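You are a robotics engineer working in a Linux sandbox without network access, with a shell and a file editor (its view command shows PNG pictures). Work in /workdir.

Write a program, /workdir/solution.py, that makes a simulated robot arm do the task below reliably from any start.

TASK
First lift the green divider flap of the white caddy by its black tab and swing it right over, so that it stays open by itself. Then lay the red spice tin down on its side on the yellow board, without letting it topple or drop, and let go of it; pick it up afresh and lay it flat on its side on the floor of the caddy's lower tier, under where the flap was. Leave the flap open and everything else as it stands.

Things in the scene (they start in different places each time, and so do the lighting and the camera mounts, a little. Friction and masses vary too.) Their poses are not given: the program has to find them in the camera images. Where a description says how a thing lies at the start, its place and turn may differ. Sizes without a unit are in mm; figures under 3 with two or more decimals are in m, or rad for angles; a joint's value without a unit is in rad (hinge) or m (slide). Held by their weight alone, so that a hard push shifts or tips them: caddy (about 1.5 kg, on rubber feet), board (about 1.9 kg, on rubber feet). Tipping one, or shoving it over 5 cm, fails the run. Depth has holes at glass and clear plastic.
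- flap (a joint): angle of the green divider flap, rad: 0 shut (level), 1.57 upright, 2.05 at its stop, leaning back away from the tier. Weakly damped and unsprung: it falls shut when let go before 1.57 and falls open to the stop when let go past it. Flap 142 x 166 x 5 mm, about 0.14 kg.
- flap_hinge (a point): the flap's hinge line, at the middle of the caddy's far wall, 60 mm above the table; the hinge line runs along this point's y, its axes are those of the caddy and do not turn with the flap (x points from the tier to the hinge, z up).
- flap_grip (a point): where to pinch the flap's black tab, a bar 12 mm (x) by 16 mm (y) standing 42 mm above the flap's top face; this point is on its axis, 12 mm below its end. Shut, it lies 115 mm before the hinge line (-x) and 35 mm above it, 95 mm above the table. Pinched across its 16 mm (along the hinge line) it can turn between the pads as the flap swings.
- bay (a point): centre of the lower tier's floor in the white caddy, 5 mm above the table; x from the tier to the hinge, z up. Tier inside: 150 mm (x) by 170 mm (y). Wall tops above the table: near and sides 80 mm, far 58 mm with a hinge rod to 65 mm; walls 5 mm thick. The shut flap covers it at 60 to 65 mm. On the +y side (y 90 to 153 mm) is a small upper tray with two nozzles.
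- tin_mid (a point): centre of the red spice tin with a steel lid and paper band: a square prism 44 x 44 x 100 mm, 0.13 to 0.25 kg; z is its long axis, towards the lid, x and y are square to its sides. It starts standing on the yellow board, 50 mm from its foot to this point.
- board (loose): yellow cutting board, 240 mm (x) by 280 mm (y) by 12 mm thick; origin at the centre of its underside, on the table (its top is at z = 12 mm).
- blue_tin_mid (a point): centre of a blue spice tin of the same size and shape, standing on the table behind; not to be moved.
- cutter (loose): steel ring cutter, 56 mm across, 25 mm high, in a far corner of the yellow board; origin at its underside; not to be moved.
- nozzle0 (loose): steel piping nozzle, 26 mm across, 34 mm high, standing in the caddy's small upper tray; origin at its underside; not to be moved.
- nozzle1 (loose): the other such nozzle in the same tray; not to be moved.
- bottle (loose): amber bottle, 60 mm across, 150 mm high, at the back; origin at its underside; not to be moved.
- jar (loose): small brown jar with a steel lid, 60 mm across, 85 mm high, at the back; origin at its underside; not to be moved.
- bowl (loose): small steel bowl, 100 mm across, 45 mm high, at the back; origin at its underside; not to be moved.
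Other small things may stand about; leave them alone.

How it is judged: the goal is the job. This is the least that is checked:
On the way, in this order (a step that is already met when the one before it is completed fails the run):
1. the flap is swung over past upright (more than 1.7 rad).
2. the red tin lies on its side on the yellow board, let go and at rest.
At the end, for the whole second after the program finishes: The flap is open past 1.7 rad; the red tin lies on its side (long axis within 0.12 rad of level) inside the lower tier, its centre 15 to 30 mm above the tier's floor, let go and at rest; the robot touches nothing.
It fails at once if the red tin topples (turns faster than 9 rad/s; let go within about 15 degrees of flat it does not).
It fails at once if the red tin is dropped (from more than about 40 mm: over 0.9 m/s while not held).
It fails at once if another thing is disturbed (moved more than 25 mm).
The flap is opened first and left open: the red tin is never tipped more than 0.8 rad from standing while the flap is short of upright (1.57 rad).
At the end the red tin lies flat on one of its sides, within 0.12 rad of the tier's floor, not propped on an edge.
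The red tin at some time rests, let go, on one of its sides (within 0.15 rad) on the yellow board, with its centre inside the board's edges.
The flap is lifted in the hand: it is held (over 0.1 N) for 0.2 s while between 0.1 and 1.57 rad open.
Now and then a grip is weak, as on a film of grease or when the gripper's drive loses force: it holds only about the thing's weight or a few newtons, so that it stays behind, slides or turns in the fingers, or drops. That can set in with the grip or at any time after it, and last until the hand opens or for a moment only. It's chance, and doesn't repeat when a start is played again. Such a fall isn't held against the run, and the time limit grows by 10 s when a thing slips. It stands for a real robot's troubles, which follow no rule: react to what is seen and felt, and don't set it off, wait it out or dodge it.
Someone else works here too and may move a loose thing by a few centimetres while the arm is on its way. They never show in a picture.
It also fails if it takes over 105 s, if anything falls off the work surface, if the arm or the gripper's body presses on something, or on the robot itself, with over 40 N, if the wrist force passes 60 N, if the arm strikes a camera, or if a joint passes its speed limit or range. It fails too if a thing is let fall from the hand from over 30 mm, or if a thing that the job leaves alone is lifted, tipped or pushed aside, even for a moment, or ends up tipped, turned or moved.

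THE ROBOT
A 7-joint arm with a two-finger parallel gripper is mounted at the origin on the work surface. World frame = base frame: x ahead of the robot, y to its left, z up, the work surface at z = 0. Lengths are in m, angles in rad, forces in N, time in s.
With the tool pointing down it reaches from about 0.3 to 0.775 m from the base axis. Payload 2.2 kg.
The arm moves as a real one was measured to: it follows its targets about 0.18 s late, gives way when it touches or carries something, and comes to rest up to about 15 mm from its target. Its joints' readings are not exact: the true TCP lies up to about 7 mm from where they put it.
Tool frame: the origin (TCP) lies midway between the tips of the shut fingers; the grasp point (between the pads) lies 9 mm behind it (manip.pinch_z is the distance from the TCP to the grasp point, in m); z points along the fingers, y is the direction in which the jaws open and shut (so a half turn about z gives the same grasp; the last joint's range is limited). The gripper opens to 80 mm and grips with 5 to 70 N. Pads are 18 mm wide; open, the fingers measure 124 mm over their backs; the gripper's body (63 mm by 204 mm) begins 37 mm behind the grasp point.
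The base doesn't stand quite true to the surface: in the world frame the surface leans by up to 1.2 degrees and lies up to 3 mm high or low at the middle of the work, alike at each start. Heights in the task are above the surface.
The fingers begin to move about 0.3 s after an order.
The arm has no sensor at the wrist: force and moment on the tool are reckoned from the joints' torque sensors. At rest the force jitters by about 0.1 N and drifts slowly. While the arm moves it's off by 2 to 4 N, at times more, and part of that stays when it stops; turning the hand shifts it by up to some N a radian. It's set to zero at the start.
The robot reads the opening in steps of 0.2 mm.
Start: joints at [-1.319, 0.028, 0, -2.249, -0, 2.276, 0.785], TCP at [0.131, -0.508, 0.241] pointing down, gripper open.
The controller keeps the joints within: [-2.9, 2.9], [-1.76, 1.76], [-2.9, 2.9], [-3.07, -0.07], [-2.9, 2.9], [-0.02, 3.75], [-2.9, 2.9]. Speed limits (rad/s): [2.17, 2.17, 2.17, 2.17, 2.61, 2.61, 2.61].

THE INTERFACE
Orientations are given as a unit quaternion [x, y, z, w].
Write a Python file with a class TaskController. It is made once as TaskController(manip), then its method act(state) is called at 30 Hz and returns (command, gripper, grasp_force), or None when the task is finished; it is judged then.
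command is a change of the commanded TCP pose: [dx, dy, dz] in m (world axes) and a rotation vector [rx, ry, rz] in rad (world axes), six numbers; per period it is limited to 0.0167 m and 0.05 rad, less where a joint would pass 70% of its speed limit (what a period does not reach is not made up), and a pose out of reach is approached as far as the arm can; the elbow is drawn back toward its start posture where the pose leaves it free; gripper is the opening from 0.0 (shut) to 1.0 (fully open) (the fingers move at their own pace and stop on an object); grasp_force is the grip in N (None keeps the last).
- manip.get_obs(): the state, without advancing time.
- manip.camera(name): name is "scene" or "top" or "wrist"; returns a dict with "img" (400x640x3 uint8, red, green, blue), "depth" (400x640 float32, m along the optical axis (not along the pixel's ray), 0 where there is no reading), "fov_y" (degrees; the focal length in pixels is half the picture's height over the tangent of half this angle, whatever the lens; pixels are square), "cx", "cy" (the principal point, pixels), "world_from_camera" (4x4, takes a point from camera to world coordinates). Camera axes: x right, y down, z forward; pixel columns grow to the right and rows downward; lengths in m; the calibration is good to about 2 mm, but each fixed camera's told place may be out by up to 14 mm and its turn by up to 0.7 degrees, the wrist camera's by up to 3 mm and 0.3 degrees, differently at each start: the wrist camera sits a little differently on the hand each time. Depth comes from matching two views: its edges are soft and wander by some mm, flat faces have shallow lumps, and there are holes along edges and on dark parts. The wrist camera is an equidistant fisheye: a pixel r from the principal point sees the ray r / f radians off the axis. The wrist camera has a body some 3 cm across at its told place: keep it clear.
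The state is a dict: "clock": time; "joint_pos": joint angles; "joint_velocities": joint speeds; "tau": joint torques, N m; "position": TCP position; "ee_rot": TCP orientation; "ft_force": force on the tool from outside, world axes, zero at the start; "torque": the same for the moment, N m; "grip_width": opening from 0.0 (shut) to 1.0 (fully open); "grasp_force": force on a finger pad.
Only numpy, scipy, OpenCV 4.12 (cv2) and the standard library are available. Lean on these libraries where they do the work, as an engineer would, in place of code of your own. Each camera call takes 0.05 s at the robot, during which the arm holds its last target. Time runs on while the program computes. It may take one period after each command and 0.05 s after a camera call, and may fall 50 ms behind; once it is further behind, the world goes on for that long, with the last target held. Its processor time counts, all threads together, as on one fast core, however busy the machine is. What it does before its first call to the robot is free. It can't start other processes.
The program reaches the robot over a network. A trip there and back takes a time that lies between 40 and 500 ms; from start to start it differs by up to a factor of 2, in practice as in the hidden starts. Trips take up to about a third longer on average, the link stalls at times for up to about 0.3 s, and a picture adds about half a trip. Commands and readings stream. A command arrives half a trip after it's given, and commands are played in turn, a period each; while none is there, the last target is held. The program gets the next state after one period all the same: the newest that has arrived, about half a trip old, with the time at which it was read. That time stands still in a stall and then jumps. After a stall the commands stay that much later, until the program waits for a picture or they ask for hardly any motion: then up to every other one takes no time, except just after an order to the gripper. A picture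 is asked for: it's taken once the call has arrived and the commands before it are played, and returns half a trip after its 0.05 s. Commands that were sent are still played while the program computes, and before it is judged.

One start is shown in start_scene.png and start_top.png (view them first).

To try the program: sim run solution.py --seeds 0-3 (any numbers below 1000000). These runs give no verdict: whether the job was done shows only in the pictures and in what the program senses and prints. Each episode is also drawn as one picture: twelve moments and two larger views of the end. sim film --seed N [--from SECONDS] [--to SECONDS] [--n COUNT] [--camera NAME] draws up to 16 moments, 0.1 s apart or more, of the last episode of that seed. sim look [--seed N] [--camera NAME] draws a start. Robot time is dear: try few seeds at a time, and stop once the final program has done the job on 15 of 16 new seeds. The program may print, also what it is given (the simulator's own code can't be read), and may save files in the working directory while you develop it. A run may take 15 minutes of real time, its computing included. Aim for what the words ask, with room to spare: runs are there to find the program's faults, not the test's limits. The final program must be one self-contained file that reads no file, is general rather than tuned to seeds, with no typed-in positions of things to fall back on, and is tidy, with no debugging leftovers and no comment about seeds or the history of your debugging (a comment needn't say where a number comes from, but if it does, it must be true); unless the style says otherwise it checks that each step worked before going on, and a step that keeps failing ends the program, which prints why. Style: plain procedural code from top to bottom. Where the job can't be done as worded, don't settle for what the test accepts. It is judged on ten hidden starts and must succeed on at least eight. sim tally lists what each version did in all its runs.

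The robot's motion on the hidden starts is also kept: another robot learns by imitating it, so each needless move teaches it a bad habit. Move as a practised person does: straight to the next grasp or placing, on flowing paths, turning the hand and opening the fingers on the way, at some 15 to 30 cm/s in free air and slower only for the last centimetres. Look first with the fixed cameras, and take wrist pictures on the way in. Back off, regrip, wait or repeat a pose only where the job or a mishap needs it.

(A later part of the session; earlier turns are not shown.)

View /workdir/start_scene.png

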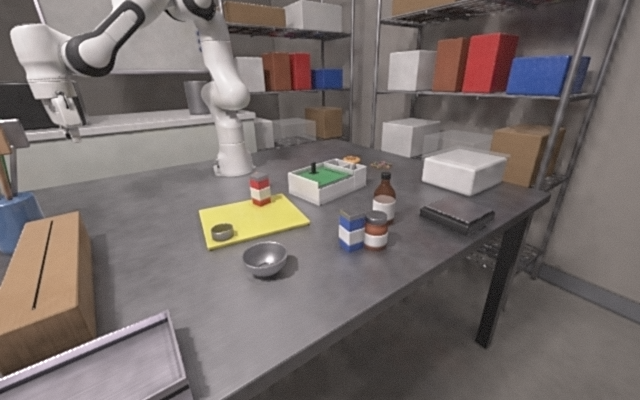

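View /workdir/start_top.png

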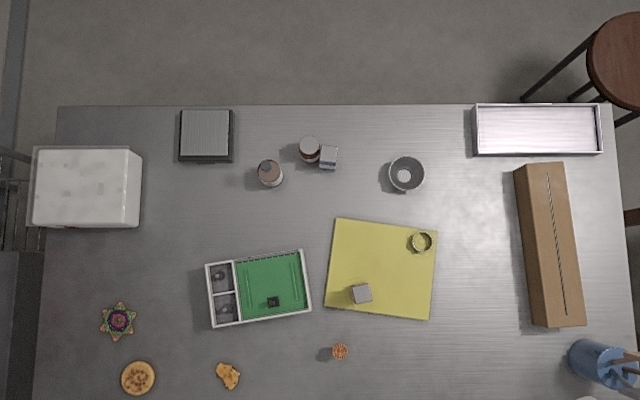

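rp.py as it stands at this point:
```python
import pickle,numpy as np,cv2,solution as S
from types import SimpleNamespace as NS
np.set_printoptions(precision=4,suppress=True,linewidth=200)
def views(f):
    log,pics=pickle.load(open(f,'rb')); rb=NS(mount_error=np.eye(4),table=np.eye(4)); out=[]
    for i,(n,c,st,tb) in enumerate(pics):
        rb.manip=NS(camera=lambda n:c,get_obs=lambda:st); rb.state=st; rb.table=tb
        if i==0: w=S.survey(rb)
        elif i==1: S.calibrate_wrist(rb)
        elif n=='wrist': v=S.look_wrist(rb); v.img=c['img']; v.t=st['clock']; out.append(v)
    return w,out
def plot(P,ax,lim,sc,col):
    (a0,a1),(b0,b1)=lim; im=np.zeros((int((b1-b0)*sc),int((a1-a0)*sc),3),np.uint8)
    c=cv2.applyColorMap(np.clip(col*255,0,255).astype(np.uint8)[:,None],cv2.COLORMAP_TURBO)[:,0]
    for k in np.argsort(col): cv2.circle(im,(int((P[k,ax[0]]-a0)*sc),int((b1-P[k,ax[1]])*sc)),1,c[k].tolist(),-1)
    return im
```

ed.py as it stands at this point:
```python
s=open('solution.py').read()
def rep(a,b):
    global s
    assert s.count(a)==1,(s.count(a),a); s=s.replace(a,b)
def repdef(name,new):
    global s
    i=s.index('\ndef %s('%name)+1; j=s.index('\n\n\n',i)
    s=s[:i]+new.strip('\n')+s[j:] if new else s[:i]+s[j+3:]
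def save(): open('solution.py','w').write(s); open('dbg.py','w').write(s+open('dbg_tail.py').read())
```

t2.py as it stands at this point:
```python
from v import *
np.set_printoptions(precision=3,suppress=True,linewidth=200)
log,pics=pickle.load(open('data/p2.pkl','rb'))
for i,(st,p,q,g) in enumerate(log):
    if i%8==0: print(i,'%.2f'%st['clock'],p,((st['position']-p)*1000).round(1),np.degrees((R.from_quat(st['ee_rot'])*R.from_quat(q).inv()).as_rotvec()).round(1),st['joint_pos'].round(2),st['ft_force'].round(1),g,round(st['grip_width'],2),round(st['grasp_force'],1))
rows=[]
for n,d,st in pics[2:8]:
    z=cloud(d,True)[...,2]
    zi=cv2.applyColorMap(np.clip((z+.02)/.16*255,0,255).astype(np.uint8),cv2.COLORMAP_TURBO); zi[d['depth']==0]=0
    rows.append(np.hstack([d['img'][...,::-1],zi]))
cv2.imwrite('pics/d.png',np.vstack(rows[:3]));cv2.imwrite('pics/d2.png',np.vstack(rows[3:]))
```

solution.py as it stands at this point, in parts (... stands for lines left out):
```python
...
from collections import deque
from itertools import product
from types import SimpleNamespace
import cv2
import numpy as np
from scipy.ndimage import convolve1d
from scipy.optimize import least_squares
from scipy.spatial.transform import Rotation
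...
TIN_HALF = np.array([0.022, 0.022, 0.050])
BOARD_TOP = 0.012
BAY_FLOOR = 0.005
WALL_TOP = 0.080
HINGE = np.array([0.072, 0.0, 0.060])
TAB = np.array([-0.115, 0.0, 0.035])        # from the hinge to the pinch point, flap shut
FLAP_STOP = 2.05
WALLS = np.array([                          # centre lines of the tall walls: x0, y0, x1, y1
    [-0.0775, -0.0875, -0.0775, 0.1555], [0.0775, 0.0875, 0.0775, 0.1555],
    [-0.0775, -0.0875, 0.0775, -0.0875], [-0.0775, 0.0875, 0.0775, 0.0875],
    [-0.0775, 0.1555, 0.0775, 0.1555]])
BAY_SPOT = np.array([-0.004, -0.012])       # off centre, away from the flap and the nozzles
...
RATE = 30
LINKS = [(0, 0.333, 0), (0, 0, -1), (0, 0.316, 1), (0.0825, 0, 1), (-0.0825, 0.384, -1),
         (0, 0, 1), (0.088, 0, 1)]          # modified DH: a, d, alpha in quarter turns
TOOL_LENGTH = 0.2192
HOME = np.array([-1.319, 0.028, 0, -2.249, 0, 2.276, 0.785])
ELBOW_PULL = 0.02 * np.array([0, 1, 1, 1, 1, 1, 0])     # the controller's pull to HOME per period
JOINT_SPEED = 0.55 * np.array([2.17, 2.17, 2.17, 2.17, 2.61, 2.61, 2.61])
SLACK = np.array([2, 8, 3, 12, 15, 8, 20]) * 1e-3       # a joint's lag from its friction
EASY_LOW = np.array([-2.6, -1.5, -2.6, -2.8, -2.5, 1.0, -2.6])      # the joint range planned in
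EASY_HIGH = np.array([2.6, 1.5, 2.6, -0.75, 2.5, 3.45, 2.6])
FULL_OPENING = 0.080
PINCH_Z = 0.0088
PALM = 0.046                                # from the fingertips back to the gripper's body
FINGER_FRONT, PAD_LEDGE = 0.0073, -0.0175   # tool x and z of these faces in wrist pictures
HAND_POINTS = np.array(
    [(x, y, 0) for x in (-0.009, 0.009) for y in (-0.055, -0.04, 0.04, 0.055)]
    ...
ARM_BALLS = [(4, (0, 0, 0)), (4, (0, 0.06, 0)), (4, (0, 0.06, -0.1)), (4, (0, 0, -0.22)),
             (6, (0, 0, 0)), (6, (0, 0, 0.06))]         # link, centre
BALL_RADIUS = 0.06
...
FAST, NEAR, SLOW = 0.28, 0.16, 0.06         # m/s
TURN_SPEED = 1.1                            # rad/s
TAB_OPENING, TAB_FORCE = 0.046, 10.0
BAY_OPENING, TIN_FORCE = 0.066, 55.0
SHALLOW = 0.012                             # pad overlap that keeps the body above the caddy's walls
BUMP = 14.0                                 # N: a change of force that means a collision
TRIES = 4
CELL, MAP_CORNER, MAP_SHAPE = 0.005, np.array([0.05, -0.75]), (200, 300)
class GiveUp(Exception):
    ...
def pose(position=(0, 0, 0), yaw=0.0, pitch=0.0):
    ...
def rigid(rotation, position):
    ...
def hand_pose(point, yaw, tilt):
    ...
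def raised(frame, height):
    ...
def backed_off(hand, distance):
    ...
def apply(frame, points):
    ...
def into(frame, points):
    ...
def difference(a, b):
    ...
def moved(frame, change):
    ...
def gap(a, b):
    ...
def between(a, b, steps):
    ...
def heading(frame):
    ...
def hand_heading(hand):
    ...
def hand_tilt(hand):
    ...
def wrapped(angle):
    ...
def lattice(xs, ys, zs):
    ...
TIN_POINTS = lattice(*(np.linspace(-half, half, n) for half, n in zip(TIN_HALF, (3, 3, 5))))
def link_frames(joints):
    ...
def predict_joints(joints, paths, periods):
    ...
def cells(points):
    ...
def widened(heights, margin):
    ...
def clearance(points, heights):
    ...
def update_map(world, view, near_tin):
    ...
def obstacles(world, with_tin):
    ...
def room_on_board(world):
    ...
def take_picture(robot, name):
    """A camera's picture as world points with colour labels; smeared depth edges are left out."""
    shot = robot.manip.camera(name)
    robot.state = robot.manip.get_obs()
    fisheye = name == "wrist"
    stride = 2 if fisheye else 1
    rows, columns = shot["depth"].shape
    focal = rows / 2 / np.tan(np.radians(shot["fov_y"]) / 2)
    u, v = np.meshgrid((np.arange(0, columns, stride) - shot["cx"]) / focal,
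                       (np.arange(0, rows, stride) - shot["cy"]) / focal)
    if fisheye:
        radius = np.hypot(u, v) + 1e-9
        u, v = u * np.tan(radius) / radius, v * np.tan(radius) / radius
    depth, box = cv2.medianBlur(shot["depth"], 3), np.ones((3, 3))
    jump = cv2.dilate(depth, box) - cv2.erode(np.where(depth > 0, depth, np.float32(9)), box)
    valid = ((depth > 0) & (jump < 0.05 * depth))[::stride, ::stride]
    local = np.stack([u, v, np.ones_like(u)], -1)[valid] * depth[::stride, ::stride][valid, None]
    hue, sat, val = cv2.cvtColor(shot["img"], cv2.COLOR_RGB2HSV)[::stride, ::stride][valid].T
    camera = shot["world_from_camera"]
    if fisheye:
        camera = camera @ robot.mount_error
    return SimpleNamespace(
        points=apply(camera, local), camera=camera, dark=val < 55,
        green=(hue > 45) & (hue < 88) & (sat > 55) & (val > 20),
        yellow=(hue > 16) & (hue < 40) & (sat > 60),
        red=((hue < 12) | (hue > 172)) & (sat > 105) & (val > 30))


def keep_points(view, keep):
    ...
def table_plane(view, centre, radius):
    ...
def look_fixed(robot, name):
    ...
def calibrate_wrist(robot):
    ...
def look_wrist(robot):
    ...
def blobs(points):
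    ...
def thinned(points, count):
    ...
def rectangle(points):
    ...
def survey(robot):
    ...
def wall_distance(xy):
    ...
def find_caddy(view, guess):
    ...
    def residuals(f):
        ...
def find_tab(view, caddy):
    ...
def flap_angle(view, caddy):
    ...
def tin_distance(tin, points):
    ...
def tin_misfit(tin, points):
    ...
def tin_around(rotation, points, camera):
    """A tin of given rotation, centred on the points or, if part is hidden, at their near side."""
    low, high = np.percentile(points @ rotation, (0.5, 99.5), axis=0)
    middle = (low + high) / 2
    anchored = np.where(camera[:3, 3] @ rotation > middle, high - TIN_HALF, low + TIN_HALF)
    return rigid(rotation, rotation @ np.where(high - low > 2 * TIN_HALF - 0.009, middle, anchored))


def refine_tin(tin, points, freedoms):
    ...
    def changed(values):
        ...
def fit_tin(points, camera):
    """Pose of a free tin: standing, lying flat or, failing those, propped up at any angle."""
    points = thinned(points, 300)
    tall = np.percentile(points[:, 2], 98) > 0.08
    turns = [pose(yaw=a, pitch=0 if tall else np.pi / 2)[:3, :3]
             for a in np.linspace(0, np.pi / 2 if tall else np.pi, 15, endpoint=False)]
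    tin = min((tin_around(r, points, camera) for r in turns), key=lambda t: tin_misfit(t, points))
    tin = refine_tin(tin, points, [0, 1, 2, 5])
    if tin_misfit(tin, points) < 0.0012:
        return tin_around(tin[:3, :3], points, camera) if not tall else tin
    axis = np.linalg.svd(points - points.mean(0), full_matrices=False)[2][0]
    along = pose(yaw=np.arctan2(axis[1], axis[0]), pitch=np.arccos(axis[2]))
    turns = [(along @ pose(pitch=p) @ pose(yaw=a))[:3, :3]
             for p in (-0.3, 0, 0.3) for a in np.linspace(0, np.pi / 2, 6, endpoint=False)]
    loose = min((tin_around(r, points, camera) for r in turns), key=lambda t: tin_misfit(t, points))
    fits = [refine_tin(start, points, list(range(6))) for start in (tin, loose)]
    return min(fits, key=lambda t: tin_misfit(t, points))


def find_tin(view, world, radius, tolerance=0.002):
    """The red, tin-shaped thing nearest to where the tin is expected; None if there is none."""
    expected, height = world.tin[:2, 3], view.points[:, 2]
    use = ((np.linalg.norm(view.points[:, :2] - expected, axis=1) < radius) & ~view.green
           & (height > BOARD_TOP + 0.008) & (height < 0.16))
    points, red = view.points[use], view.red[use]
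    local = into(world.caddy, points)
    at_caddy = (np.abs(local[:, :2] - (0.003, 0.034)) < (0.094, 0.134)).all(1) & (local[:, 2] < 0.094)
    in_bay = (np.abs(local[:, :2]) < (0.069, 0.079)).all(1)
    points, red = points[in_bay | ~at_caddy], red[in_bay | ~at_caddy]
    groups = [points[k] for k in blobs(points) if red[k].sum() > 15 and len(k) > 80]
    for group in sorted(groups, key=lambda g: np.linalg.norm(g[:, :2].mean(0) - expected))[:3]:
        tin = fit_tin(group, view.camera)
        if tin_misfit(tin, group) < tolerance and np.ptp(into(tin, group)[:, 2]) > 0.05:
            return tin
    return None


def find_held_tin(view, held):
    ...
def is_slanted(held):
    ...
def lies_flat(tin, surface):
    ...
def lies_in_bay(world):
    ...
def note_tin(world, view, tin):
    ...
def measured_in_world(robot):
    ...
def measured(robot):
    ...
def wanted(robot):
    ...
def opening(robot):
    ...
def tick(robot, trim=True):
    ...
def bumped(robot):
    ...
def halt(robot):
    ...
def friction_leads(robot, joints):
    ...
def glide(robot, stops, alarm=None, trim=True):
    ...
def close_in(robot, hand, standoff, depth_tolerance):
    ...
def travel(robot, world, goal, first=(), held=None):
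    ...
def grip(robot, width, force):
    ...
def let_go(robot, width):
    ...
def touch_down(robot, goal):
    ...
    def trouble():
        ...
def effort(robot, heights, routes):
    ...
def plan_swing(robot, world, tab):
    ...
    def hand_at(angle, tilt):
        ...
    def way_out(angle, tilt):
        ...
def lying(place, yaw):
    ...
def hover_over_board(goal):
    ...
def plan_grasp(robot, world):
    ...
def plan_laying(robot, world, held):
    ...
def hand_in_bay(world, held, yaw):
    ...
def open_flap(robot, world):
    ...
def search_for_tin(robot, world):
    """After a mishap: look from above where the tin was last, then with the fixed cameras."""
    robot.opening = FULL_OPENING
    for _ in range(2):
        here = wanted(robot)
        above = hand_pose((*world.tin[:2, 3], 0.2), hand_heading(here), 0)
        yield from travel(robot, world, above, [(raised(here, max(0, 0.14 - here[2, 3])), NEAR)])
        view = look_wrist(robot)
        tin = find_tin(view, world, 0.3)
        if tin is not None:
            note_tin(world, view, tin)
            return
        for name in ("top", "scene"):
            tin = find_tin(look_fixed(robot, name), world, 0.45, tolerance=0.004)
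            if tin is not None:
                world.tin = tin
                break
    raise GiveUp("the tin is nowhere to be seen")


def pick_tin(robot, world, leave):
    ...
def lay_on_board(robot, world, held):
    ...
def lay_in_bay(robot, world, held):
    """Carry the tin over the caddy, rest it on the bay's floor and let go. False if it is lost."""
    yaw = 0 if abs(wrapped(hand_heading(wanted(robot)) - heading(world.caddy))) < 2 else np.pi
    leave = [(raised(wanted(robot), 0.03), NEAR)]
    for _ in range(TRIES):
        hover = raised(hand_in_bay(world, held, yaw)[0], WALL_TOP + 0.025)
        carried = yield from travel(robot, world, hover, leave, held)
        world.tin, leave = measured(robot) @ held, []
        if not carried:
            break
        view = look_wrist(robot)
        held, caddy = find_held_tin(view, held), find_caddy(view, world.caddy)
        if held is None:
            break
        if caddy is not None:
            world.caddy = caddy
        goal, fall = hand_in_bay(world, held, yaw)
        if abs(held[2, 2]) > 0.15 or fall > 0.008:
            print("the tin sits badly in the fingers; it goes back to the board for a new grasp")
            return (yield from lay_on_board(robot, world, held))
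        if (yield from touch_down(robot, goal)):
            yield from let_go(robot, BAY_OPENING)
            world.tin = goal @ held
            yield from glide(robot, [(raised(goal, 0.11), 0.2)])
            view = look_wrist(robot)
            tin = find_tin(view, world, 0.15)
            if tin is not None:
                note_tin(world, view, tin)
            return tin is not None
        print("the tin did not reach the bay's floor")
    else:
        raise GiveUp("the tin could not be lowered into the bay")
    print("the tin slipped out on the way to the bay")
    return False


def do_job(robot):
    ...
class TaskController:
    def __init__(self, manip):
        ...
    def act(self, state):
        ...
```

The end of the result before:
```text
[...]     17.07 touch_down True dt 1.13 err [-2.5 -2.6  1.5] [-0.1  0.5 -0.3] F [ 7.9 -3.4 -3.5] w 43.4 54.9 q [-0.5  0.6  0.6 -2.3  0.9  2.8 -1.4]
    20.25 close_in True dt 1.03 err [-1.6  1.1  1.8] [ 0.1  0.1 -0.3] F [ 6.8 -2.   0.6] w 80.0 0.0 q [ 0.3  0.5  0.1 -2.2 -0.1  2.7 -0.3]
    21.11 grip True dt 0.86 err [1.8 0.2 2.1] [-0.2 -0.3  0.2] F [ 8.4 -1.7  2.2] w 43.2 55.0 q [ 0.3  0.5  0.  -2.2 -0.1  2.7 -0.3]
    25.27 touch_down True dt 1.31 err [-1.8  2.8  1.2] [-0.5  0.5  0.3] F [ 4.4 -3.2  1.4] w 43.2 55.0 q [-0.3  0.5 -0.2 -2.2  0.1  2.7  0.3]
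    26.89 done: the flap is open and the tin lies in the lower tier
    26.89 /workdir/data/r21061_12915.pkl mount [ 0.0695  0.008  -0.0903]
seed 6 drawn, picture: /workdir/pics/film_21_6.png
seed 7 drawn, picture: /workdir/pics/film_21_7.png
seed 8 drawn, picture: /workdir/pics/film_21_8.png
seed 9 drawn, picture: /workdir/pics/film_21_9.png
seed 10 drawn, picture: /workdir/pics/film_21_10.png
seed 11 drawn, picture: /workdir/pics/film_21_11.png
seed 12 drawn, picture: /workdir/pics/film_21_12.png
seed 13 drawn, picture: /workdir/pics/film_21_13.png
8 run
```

```bash
cd /workdir; sed -n '/^seed 10: /,/^seed 11/p' out1.txt | cut -c1-170; cat > t9.py <<'E'
from rp import *
w,V=views('data/r21041_12363.pkl'); w.caddy=S.find_caddy(V[0],w.caddy); print(w.tin[:3,3])
cv2.imwrite('pics/d2.png',np.vstack([np.hstack([v.img[...,::-1] for v in V[i:i+2]]) for i in (2,len(V)-2)]))
f=S.fit_tin
def g(p,c):
    t=f(p,c); print('fit',len(p),t[:3,3],t[:3,2],S.tin_misfit(t,p),np.ptp(S.into(t,p),axis=0)); return t
S.fit_tin=g
for v in V[2:]:
    print(v.t,S.find_tin(v,w,.15) is not None, (v.red&(np.linalg.norm(v.points[:,:2]-w.tin[:2,3],axis=1)<.08)).sum())
E
python3 t9.py; grep -h find_tin out1.txt | awk '{print $1,$3,$4,$5,$6,$7}' | head -30
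```

View /workdir/pics/d2.png

```text
seed 10: ran (19.91 s, 0.32 s of it while the program computed)
  peaks (forces smoothed over 0.04 s; joint_speed as a share of its limit): {'wrist_N': 5.41, 'joint_speed': 0.55}
  printed:
    0.17   survey 177ms 
    3.71 travel True dt 3.21 err [-36.5 -64.8  14.9] [-1.  -1.3 -4.9] off [ 0.  0. -0.] F [-0.6 -3.   0.3] w 46.1 0.0 q [-0.3 -0.   0.6 -2.5 -0.   2.5  1.4]
    4.06   look_wrist 29ms 
    4.06   find_caddy 16ms p[534.4 190.5   0. ] z[0. 0. 1.] y[0.2  0.98 0.  ]
    4.06   flap_angle 0ms 0.0702943002139493
    4.06   find_tab 4ms [-0.0428  0.0005  0.095 ]
    4.06   plan_swing 15ms p[672.3 162.5 148.8] z[-0.399  0.082 -0.913] y[-0.2  -0.98  0.  ] | p[698.3 157.1 208.2] z[-0.204  0.042 -0.978] y[-0.2  -0.98  0.  ]
    5.07 close_in True dt 1.01 err [-1.5 -1.9  5.7] [ 0.3  0.3 -0.1] off [ 0.4  1.7 -0.4] F [-0.5 -3.2 -0.7] w 46.1 0.0 q [-0.   0.3  0.4 -2.3 -0.2  2.6  1.5]
    5.87 grip True dt 0.80 err [ 2.8  0.6 -0. ] [-0.7 -0.4  0.3] off [-0.1  1.9 -0.7] F [-1.5 -5.1 -1.5] w 15.8 10.0 q [ 0.1  0.4  0.3 -2.3 -0.2  2.6  1.5]
    8.67 let_go None dt 0.67 err [-3.  -2.6 -0.1] [-0.7 -0.  -0.5] off [-0.   0.3 -0.1] F [-2.  -2.3  3.5] w 24.2 0.0 q [ 0.1  0.9  0.1 -1.   0.   1.6  1.2]
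    9.82   look_wrist 29ms 
    9.82   flap_angle 0ms 2.0936482599427197
    9.82   plan_grasp 55ms p[622.4 -74.4  83.8] z[-0.219  0.672 -0.707] y[0.95 0.31 0.  ]
    12.27 travel True dt 2.45 err [-5.1 20.3  8.3] [-5.7  4.  -8.3] off [-0.  0. -0.] F [ 3.6 -1.1 -1.6] w 80.0 0.0 q [-0.6  0.8  0.4 -1.4  0.3  1.8 -1.3]
    12.53   look_wrist 30ms 
    12.53   find_tin 0ms None
    12.53 the tin is not where it was expected
    13.59 travel True dt 1.06 err [ 22.8 -19.5 -15.7] [15.6  4.4  0. ] off [0.1 0.  0. ] F [ 3.6 -2.6 -0.9] w 80.0 0.0 q [-0.4  0.6  0.3 -1.6  0.1  2.1 -1.3]
    13.94   look_wrist 35ms 
    13.94   find_tin 16ms p[626.1 -85.8  62.3] z[0. 0. 1.] y[-0.34  0.94  0.  ]
    13.94   plan_grasp 67ms p[625.7 -84.7  84.1] z[-0.237  0.666 -0.707] y[0.94 0.34 0.  ]
    15.11 travel True dt 1.17 err [-16.9  14.6  11. ] [-9.8 -1.6 -0.4] off [-0.2 -0.1 -0. ] F [3.1 0.9 0. ] w 80.0 0.0 q [-0.5  0.7  0.2 -1.4  0.3  1.7 -1.5]
    15.37   look_wrist 29ms 
    15.37   find_tin 3ms None
    15.37 the tin is not where it was expected
    16.47 travel True dt 1.10 err [24.4 -5.7 -6.8] [8.4 2.7 0.3] off [ 0.1 -0.1  0.1] F [4.3 0.7 0.7] w 80.0 0.0 q [-0.3  0.5  0.2 -1.7  0.   2.1 -1.3]
    16.75   look_wrist 30ms 
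    16.75   find_tin 35ms None
    17.00   find_tin 7ms None
    17.25   find_tin 7ms None
    17.65 travel True dt 0.40 err [ 7.2  1.  -6. ] [-0.   0.8 -0.4] off [-0.7 -0.3  0.1] F [ 3.2 -0.7  0.3] w 80.0 0.0 q [-0.2  0.4  0.1 -1.8 -0.1  2.2 -1.2]
    17.92   look_wrist 23ms 
    17.92   find_tin 27ms None
    18.18   find_tin 11ms None
    18.48   find_tin 7ms None
    18.48 stopped: the tin is nowhere to be seen
    18.48 /workdir/data/r21041_12363.pkl mount [ 0.0713  0.0112 -0.0915]
seed 11: ran (30.51 s, 0.19 s of it while the program computed)
[ 0.6228 -0.0756  0.062 ]
12.5333 False 0
fit 1635 [ 0.6261 -0.0858  0.0623] [0. 0. 1.] 0.00025591548277681414 [0.0435 0.0455 0.0932]
13.9417 True 61
15.3667 False 0
16.75 False 8
17.9167 False 6
11.75 15ms p[ 512.3 -143.7 62.1]
20.12 15ms p[522.5 -55.2 34.9] z[0.067
27.82 13ms p[461.5 247.8 28.1] z[
10.72 16ms p[442.1 204. 62.3] z[0.
19.12 16ms p[475.8 320.2 34.9] z[-0.601
26.43 15ms p[ 588.3 -159.8 28.3]
11.99 12ms p[648.7 -64.6 62. ]
19.88 11ms p[598.4 -91.1 34.9] z[0.561
26.88 15ms p[482. 196. 28.1] z[0.981
10.53 14ms p[556.1 186.7 62.1] z[0.
18.06 11ms p[641. 213.1 34.9] z[-0.335
25.52 17ms p[ 536.1 -180.9 28.2]
12.53 0ms None   
13.94 16ms p[626.1 -85.8 62.3] z[0.
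15.37 3ms None   
16.75 35ms None   
17.00 7ms None   
17.25 7ms None   
17.92 27ms None   
18.18 11ms None   
18.48 7ms None   
12.99 16ms p[ 330.8 -325.1 62.4]
21.12 11ms p[ 374.8 -270.2 35.2]
29.06 16ms p[484.4 271.9 28.4] z[-0.972
11.39 9ms p[511.7 136.6 61.8] z[0.
19.89 15ms p[445.7 186.3 34.8] z[-0.829
27.35 15ms p[ 489.7 -276.1 28.
11.30 16ms p[560.8 246.5 66.2] z[0.
19.22 11ms p[521.3 169.6 34.9] z[0.117
26.89 7ms p[ 487.5 -280.2 28.3]
```

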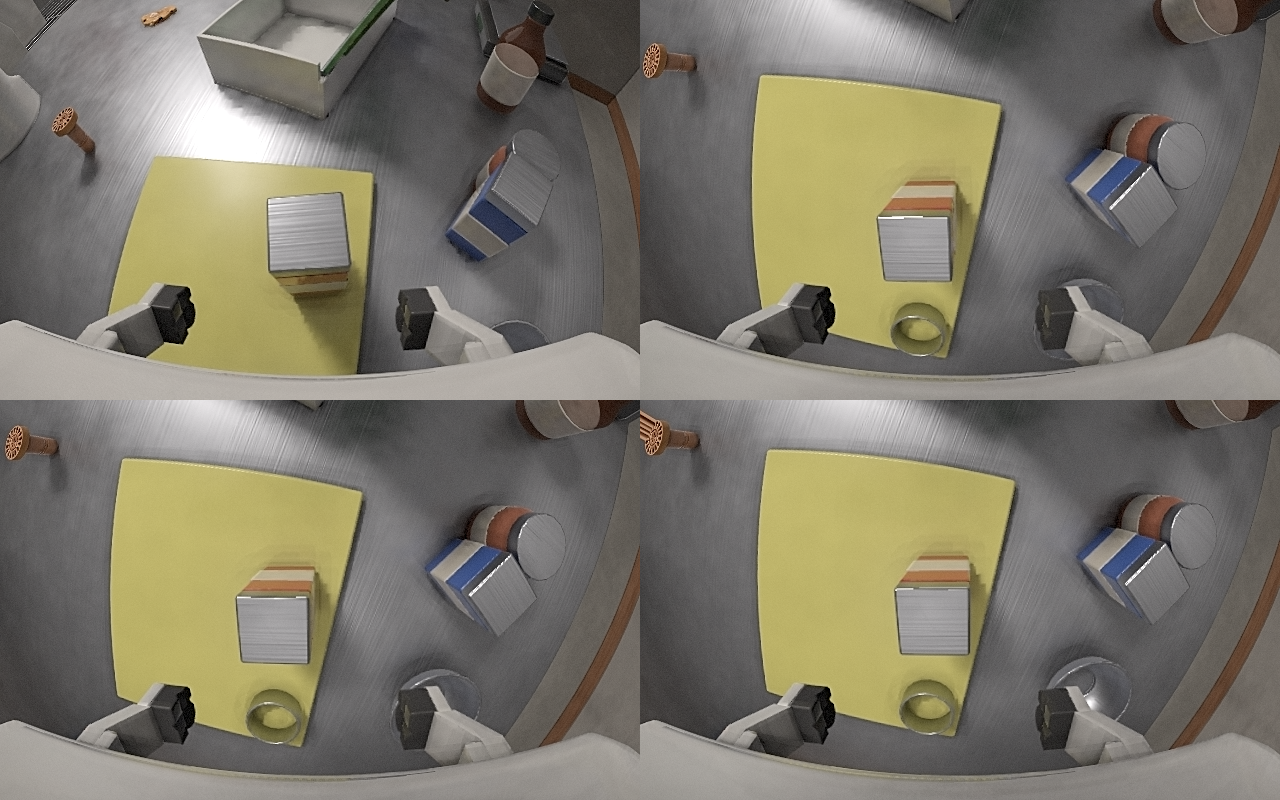

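```bash
cd /workdir; python3 - <<'E'
from ed import *
rep("red=((hue < 12) | (hue > 172)) & (sat > 105) & (val > 30))","red=((hue < 15) | (hue > 172)) & (sat > 100) & (val > 30))")
rep("2 * TIN_HALF - 0.009","2 * TIN_HALF - 0.005")
repdef('find_tin','''
def find_tin(view, world, radius, tolerance=0.0015):
    """The red tin nearest to where it is expected; None if there is none.

    Seen from above it hardly shows its colour, so a tin standing on the board counts as red.
    """
    expected, height = world.tin[:2, 3], view.points[:, 2]
    use = ((np.linalg.norm(view.points[:, :2] - expected, axis=1) < radius) & ~view.green
           & (height > 0.040) & (height < 0.17))
    points, red = view.points[use], view.red[use]
    local = into(world.caddy, points)
    at_caddy = (np.abs(local[:, :2] - (0.003, 0.034)) < (0.094, 0.134)).all(1) & (local[:, 2] < 0.094)
    in_bay = (np.abs(local[:, :2] + (0.002, 0)) < (0.067, 0.079)).all(1)
    points, red = points[in_bay | ~at_caddy], red[in_bay | ~at_caddy]
    groups = [k for k in blobs(points) if len(k) > 80]
    for k in sorted(groups, key=lambda k: np.linalg.norm(points[k, :2].mean(0) - expected))[:5]:
        stands_on_board = abs(np.percentile(points[k, 2], 98) - BOARD_TOP - 2 * TIN_HALF[2]) < 0.005
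        if red[k].sum() < 15 and not stands_on_board:
            continue
        tin = fit_tin(points[k], view.camera)
        size = np.ptp(np.percentile(into(tin, points[k]), (1, 99), axis=0), axis=0)
        if (tin_misfit(tin, points[k]) < tolerance and np.median(size) > 0.03
                and (size < 2 * TIN_HALF + 0.012).all() and apply(tin, TIN_POINTS)[:, 2].min() > -0.007):
            return tin
    return None
''')
rep("tolerance=0.004)","tolerance=0.003)")
rep("        return tin_around(tin[:3, :3], points, camera) if not tall else tin","        return tin")
rep("""    yaw = 0 if abs(wrapped(hand_heading(wanted(robot)) - heading(world.caddy))) < 2 else np.pi
    leave = [(raised(wanted(robot), 0.03), NEAR)]
    for _ in range(TRIES):
        hover = raised(hand_in_bay(world, held, yaw)[0], WALL_TOP + 0.025)
        carried = yield from travel(robot, world, hover, leave, held)
""","""    def hover(yaw):
        return raised(hand_in_bay(world, held, yaw)[0], WALL_TOP + 0.025)

    yaw = np.pi * np.argmin(effort(robot, world.heights, [[hover(0)], [hover(np.pi)]]) + (0, 0.7))
    leave = [(raised(wanted(robot), 0.03), NEAR)]
    for _ in range(TRIES):
        carried = yield from travel(robot, world, hover(yaw), leave, held)
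""")
save()
E
cat > t10.py <<'E'
from rp import *
import glob,sys
np.set_printoptions(precision=1)
for f in sorted(glob.glob(sys.argv[1])):
    w,V=views(f); c0=w.caddy; t0=w.tin; w.caddy=S.find_caddy(V[0],c0); dc=(w.caddy-c0)[:2,3]*1e3; o=[]
    for v in V:
        t=S.find_tin(v,w,.3)
        if t is None and v is V[-1]: w.tin=w.caddy; t=S.find_tin(v,w,.15)
        o.append('-' if t is None else str((t[:3,3]-[*t0[:2,3],0])*1e3))
    print(f[6:],dc,*o)
E
python3 t10.py 'data/r*'
```

```text
20554_3187.pkl [-3.1 -6.2] - - [ -8.9 -13.5  62.3] [ 24.3  63.3 105.6] [44.3 59.8 34.3] - [-15.7 434.9  27.5]
20554_3188.pkl [ 13.6 -25.2] - [ 13.3 -28.   61. ] [ 11.4 -22.1  61.9] [-31.1  -7.6  88.3] [-39.  -22.6  34.1] - [  23.7 -497.    27.4]
20763_5383.pkl [ 6.  -9.3] - [-0.7 -8.7 62.4] [ 0.7 -6.7 62.5] [  6.  -19.7 105.3] [ 15.8 -25.4  34.5] - [-105.8 -435.3   27.7]
20766_5384.pkl [12.6 -5.9] [  5.9 -29.7  51.5] [12.1 -9.8 61.9] [  6.9 -11.5  62.1] [-38.5 -27.8 110.3] [-24.4 -42.3  34.3] [ 63.8 290.5 105.8] [ 58.2 318.6  27.4]
20767_5381.pkl [0.7 1.6] - [-1.   1.1 62.4] [-0.7  3.1 62.5] [ 86.9 -38.3 101.2] [ 93.  -41.8  34.5] - [  56.5 -511.4   27.6]
20771_5380.pkl [-5.3 -6.8] - [-9.9 -9.9 61.8] [-13.4 -15.6  62.1] [ 39.   85.6 106.7] [54.2 79.8 34.3] - [138.3 313.   27.3]
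21003_10243.pkl [11.8  2.2] [-228.3   96.5   45.9] [ 5.4 -0.9 61.9] [ 6.  -3.2 62.1] [  5.2  88.1 113.1] [18.2 82.8 34.2] - [-44.9 388.6  27.4]
21003_10244.pkl [ 2.6 -5.2] - - [10.4  0.1 62.3] [ 32.  108.4 110. ] [ 44.5 114.6  34.3] - [ 157.7 -364.7   27.5]
21010_10247.pkl [ -8.3 -13.9] - [-13.  -16.7  62.1] [ -7.9 -11.   62. ] [ 60.3  12.3 110.3] [77.4 14.3 34.3] - [ -29.9 -378.    27.5]
21014_10245.pkl [4.1 4. ] - [ 2.7 -0.1 61.8] [ 7.4  2.1 61.9] [-56.1 -16.1 103.1] [-44.6 -26.6  34.2] [-138.7  255.3   95.9] [-162.5  263.1   27.3]
21041_12363.pkl [ 5.8 -5.1] - [ 3.4 -7.6 62.1] [ 0.2 -9.9 62.2] [  3.5 -10.3  62.3] [  0.2 -10.2  62.2] [  3.2 -10.7  62.3] [  3.  -10.3  62.3]
21059_12766.pkl [  3.6 -16.3] - [  0.7 -19.4  61.4] [  6.7 -12.   61.8] [-70.1  31.9 112.6] [-57.4  36.6  34.2] - [ -12.6 -424.    27.3]
21061_12915.pkl [ -9.7 -18.4] - [-10.8 -19.3  62.3] [-7.9 -3.9 61.8] [-53.5 -84.  107.5] [-47.5 -82.6  34.3] - [ -82.9 -530.1   27.5]
21062_12366.pkl [22.2 -1.7] - - [12.7 -7.  62.3] [ 46.5  59.9 114.8] [55.4 47.9 34.4] - [164.6 590.9  27.6]
```

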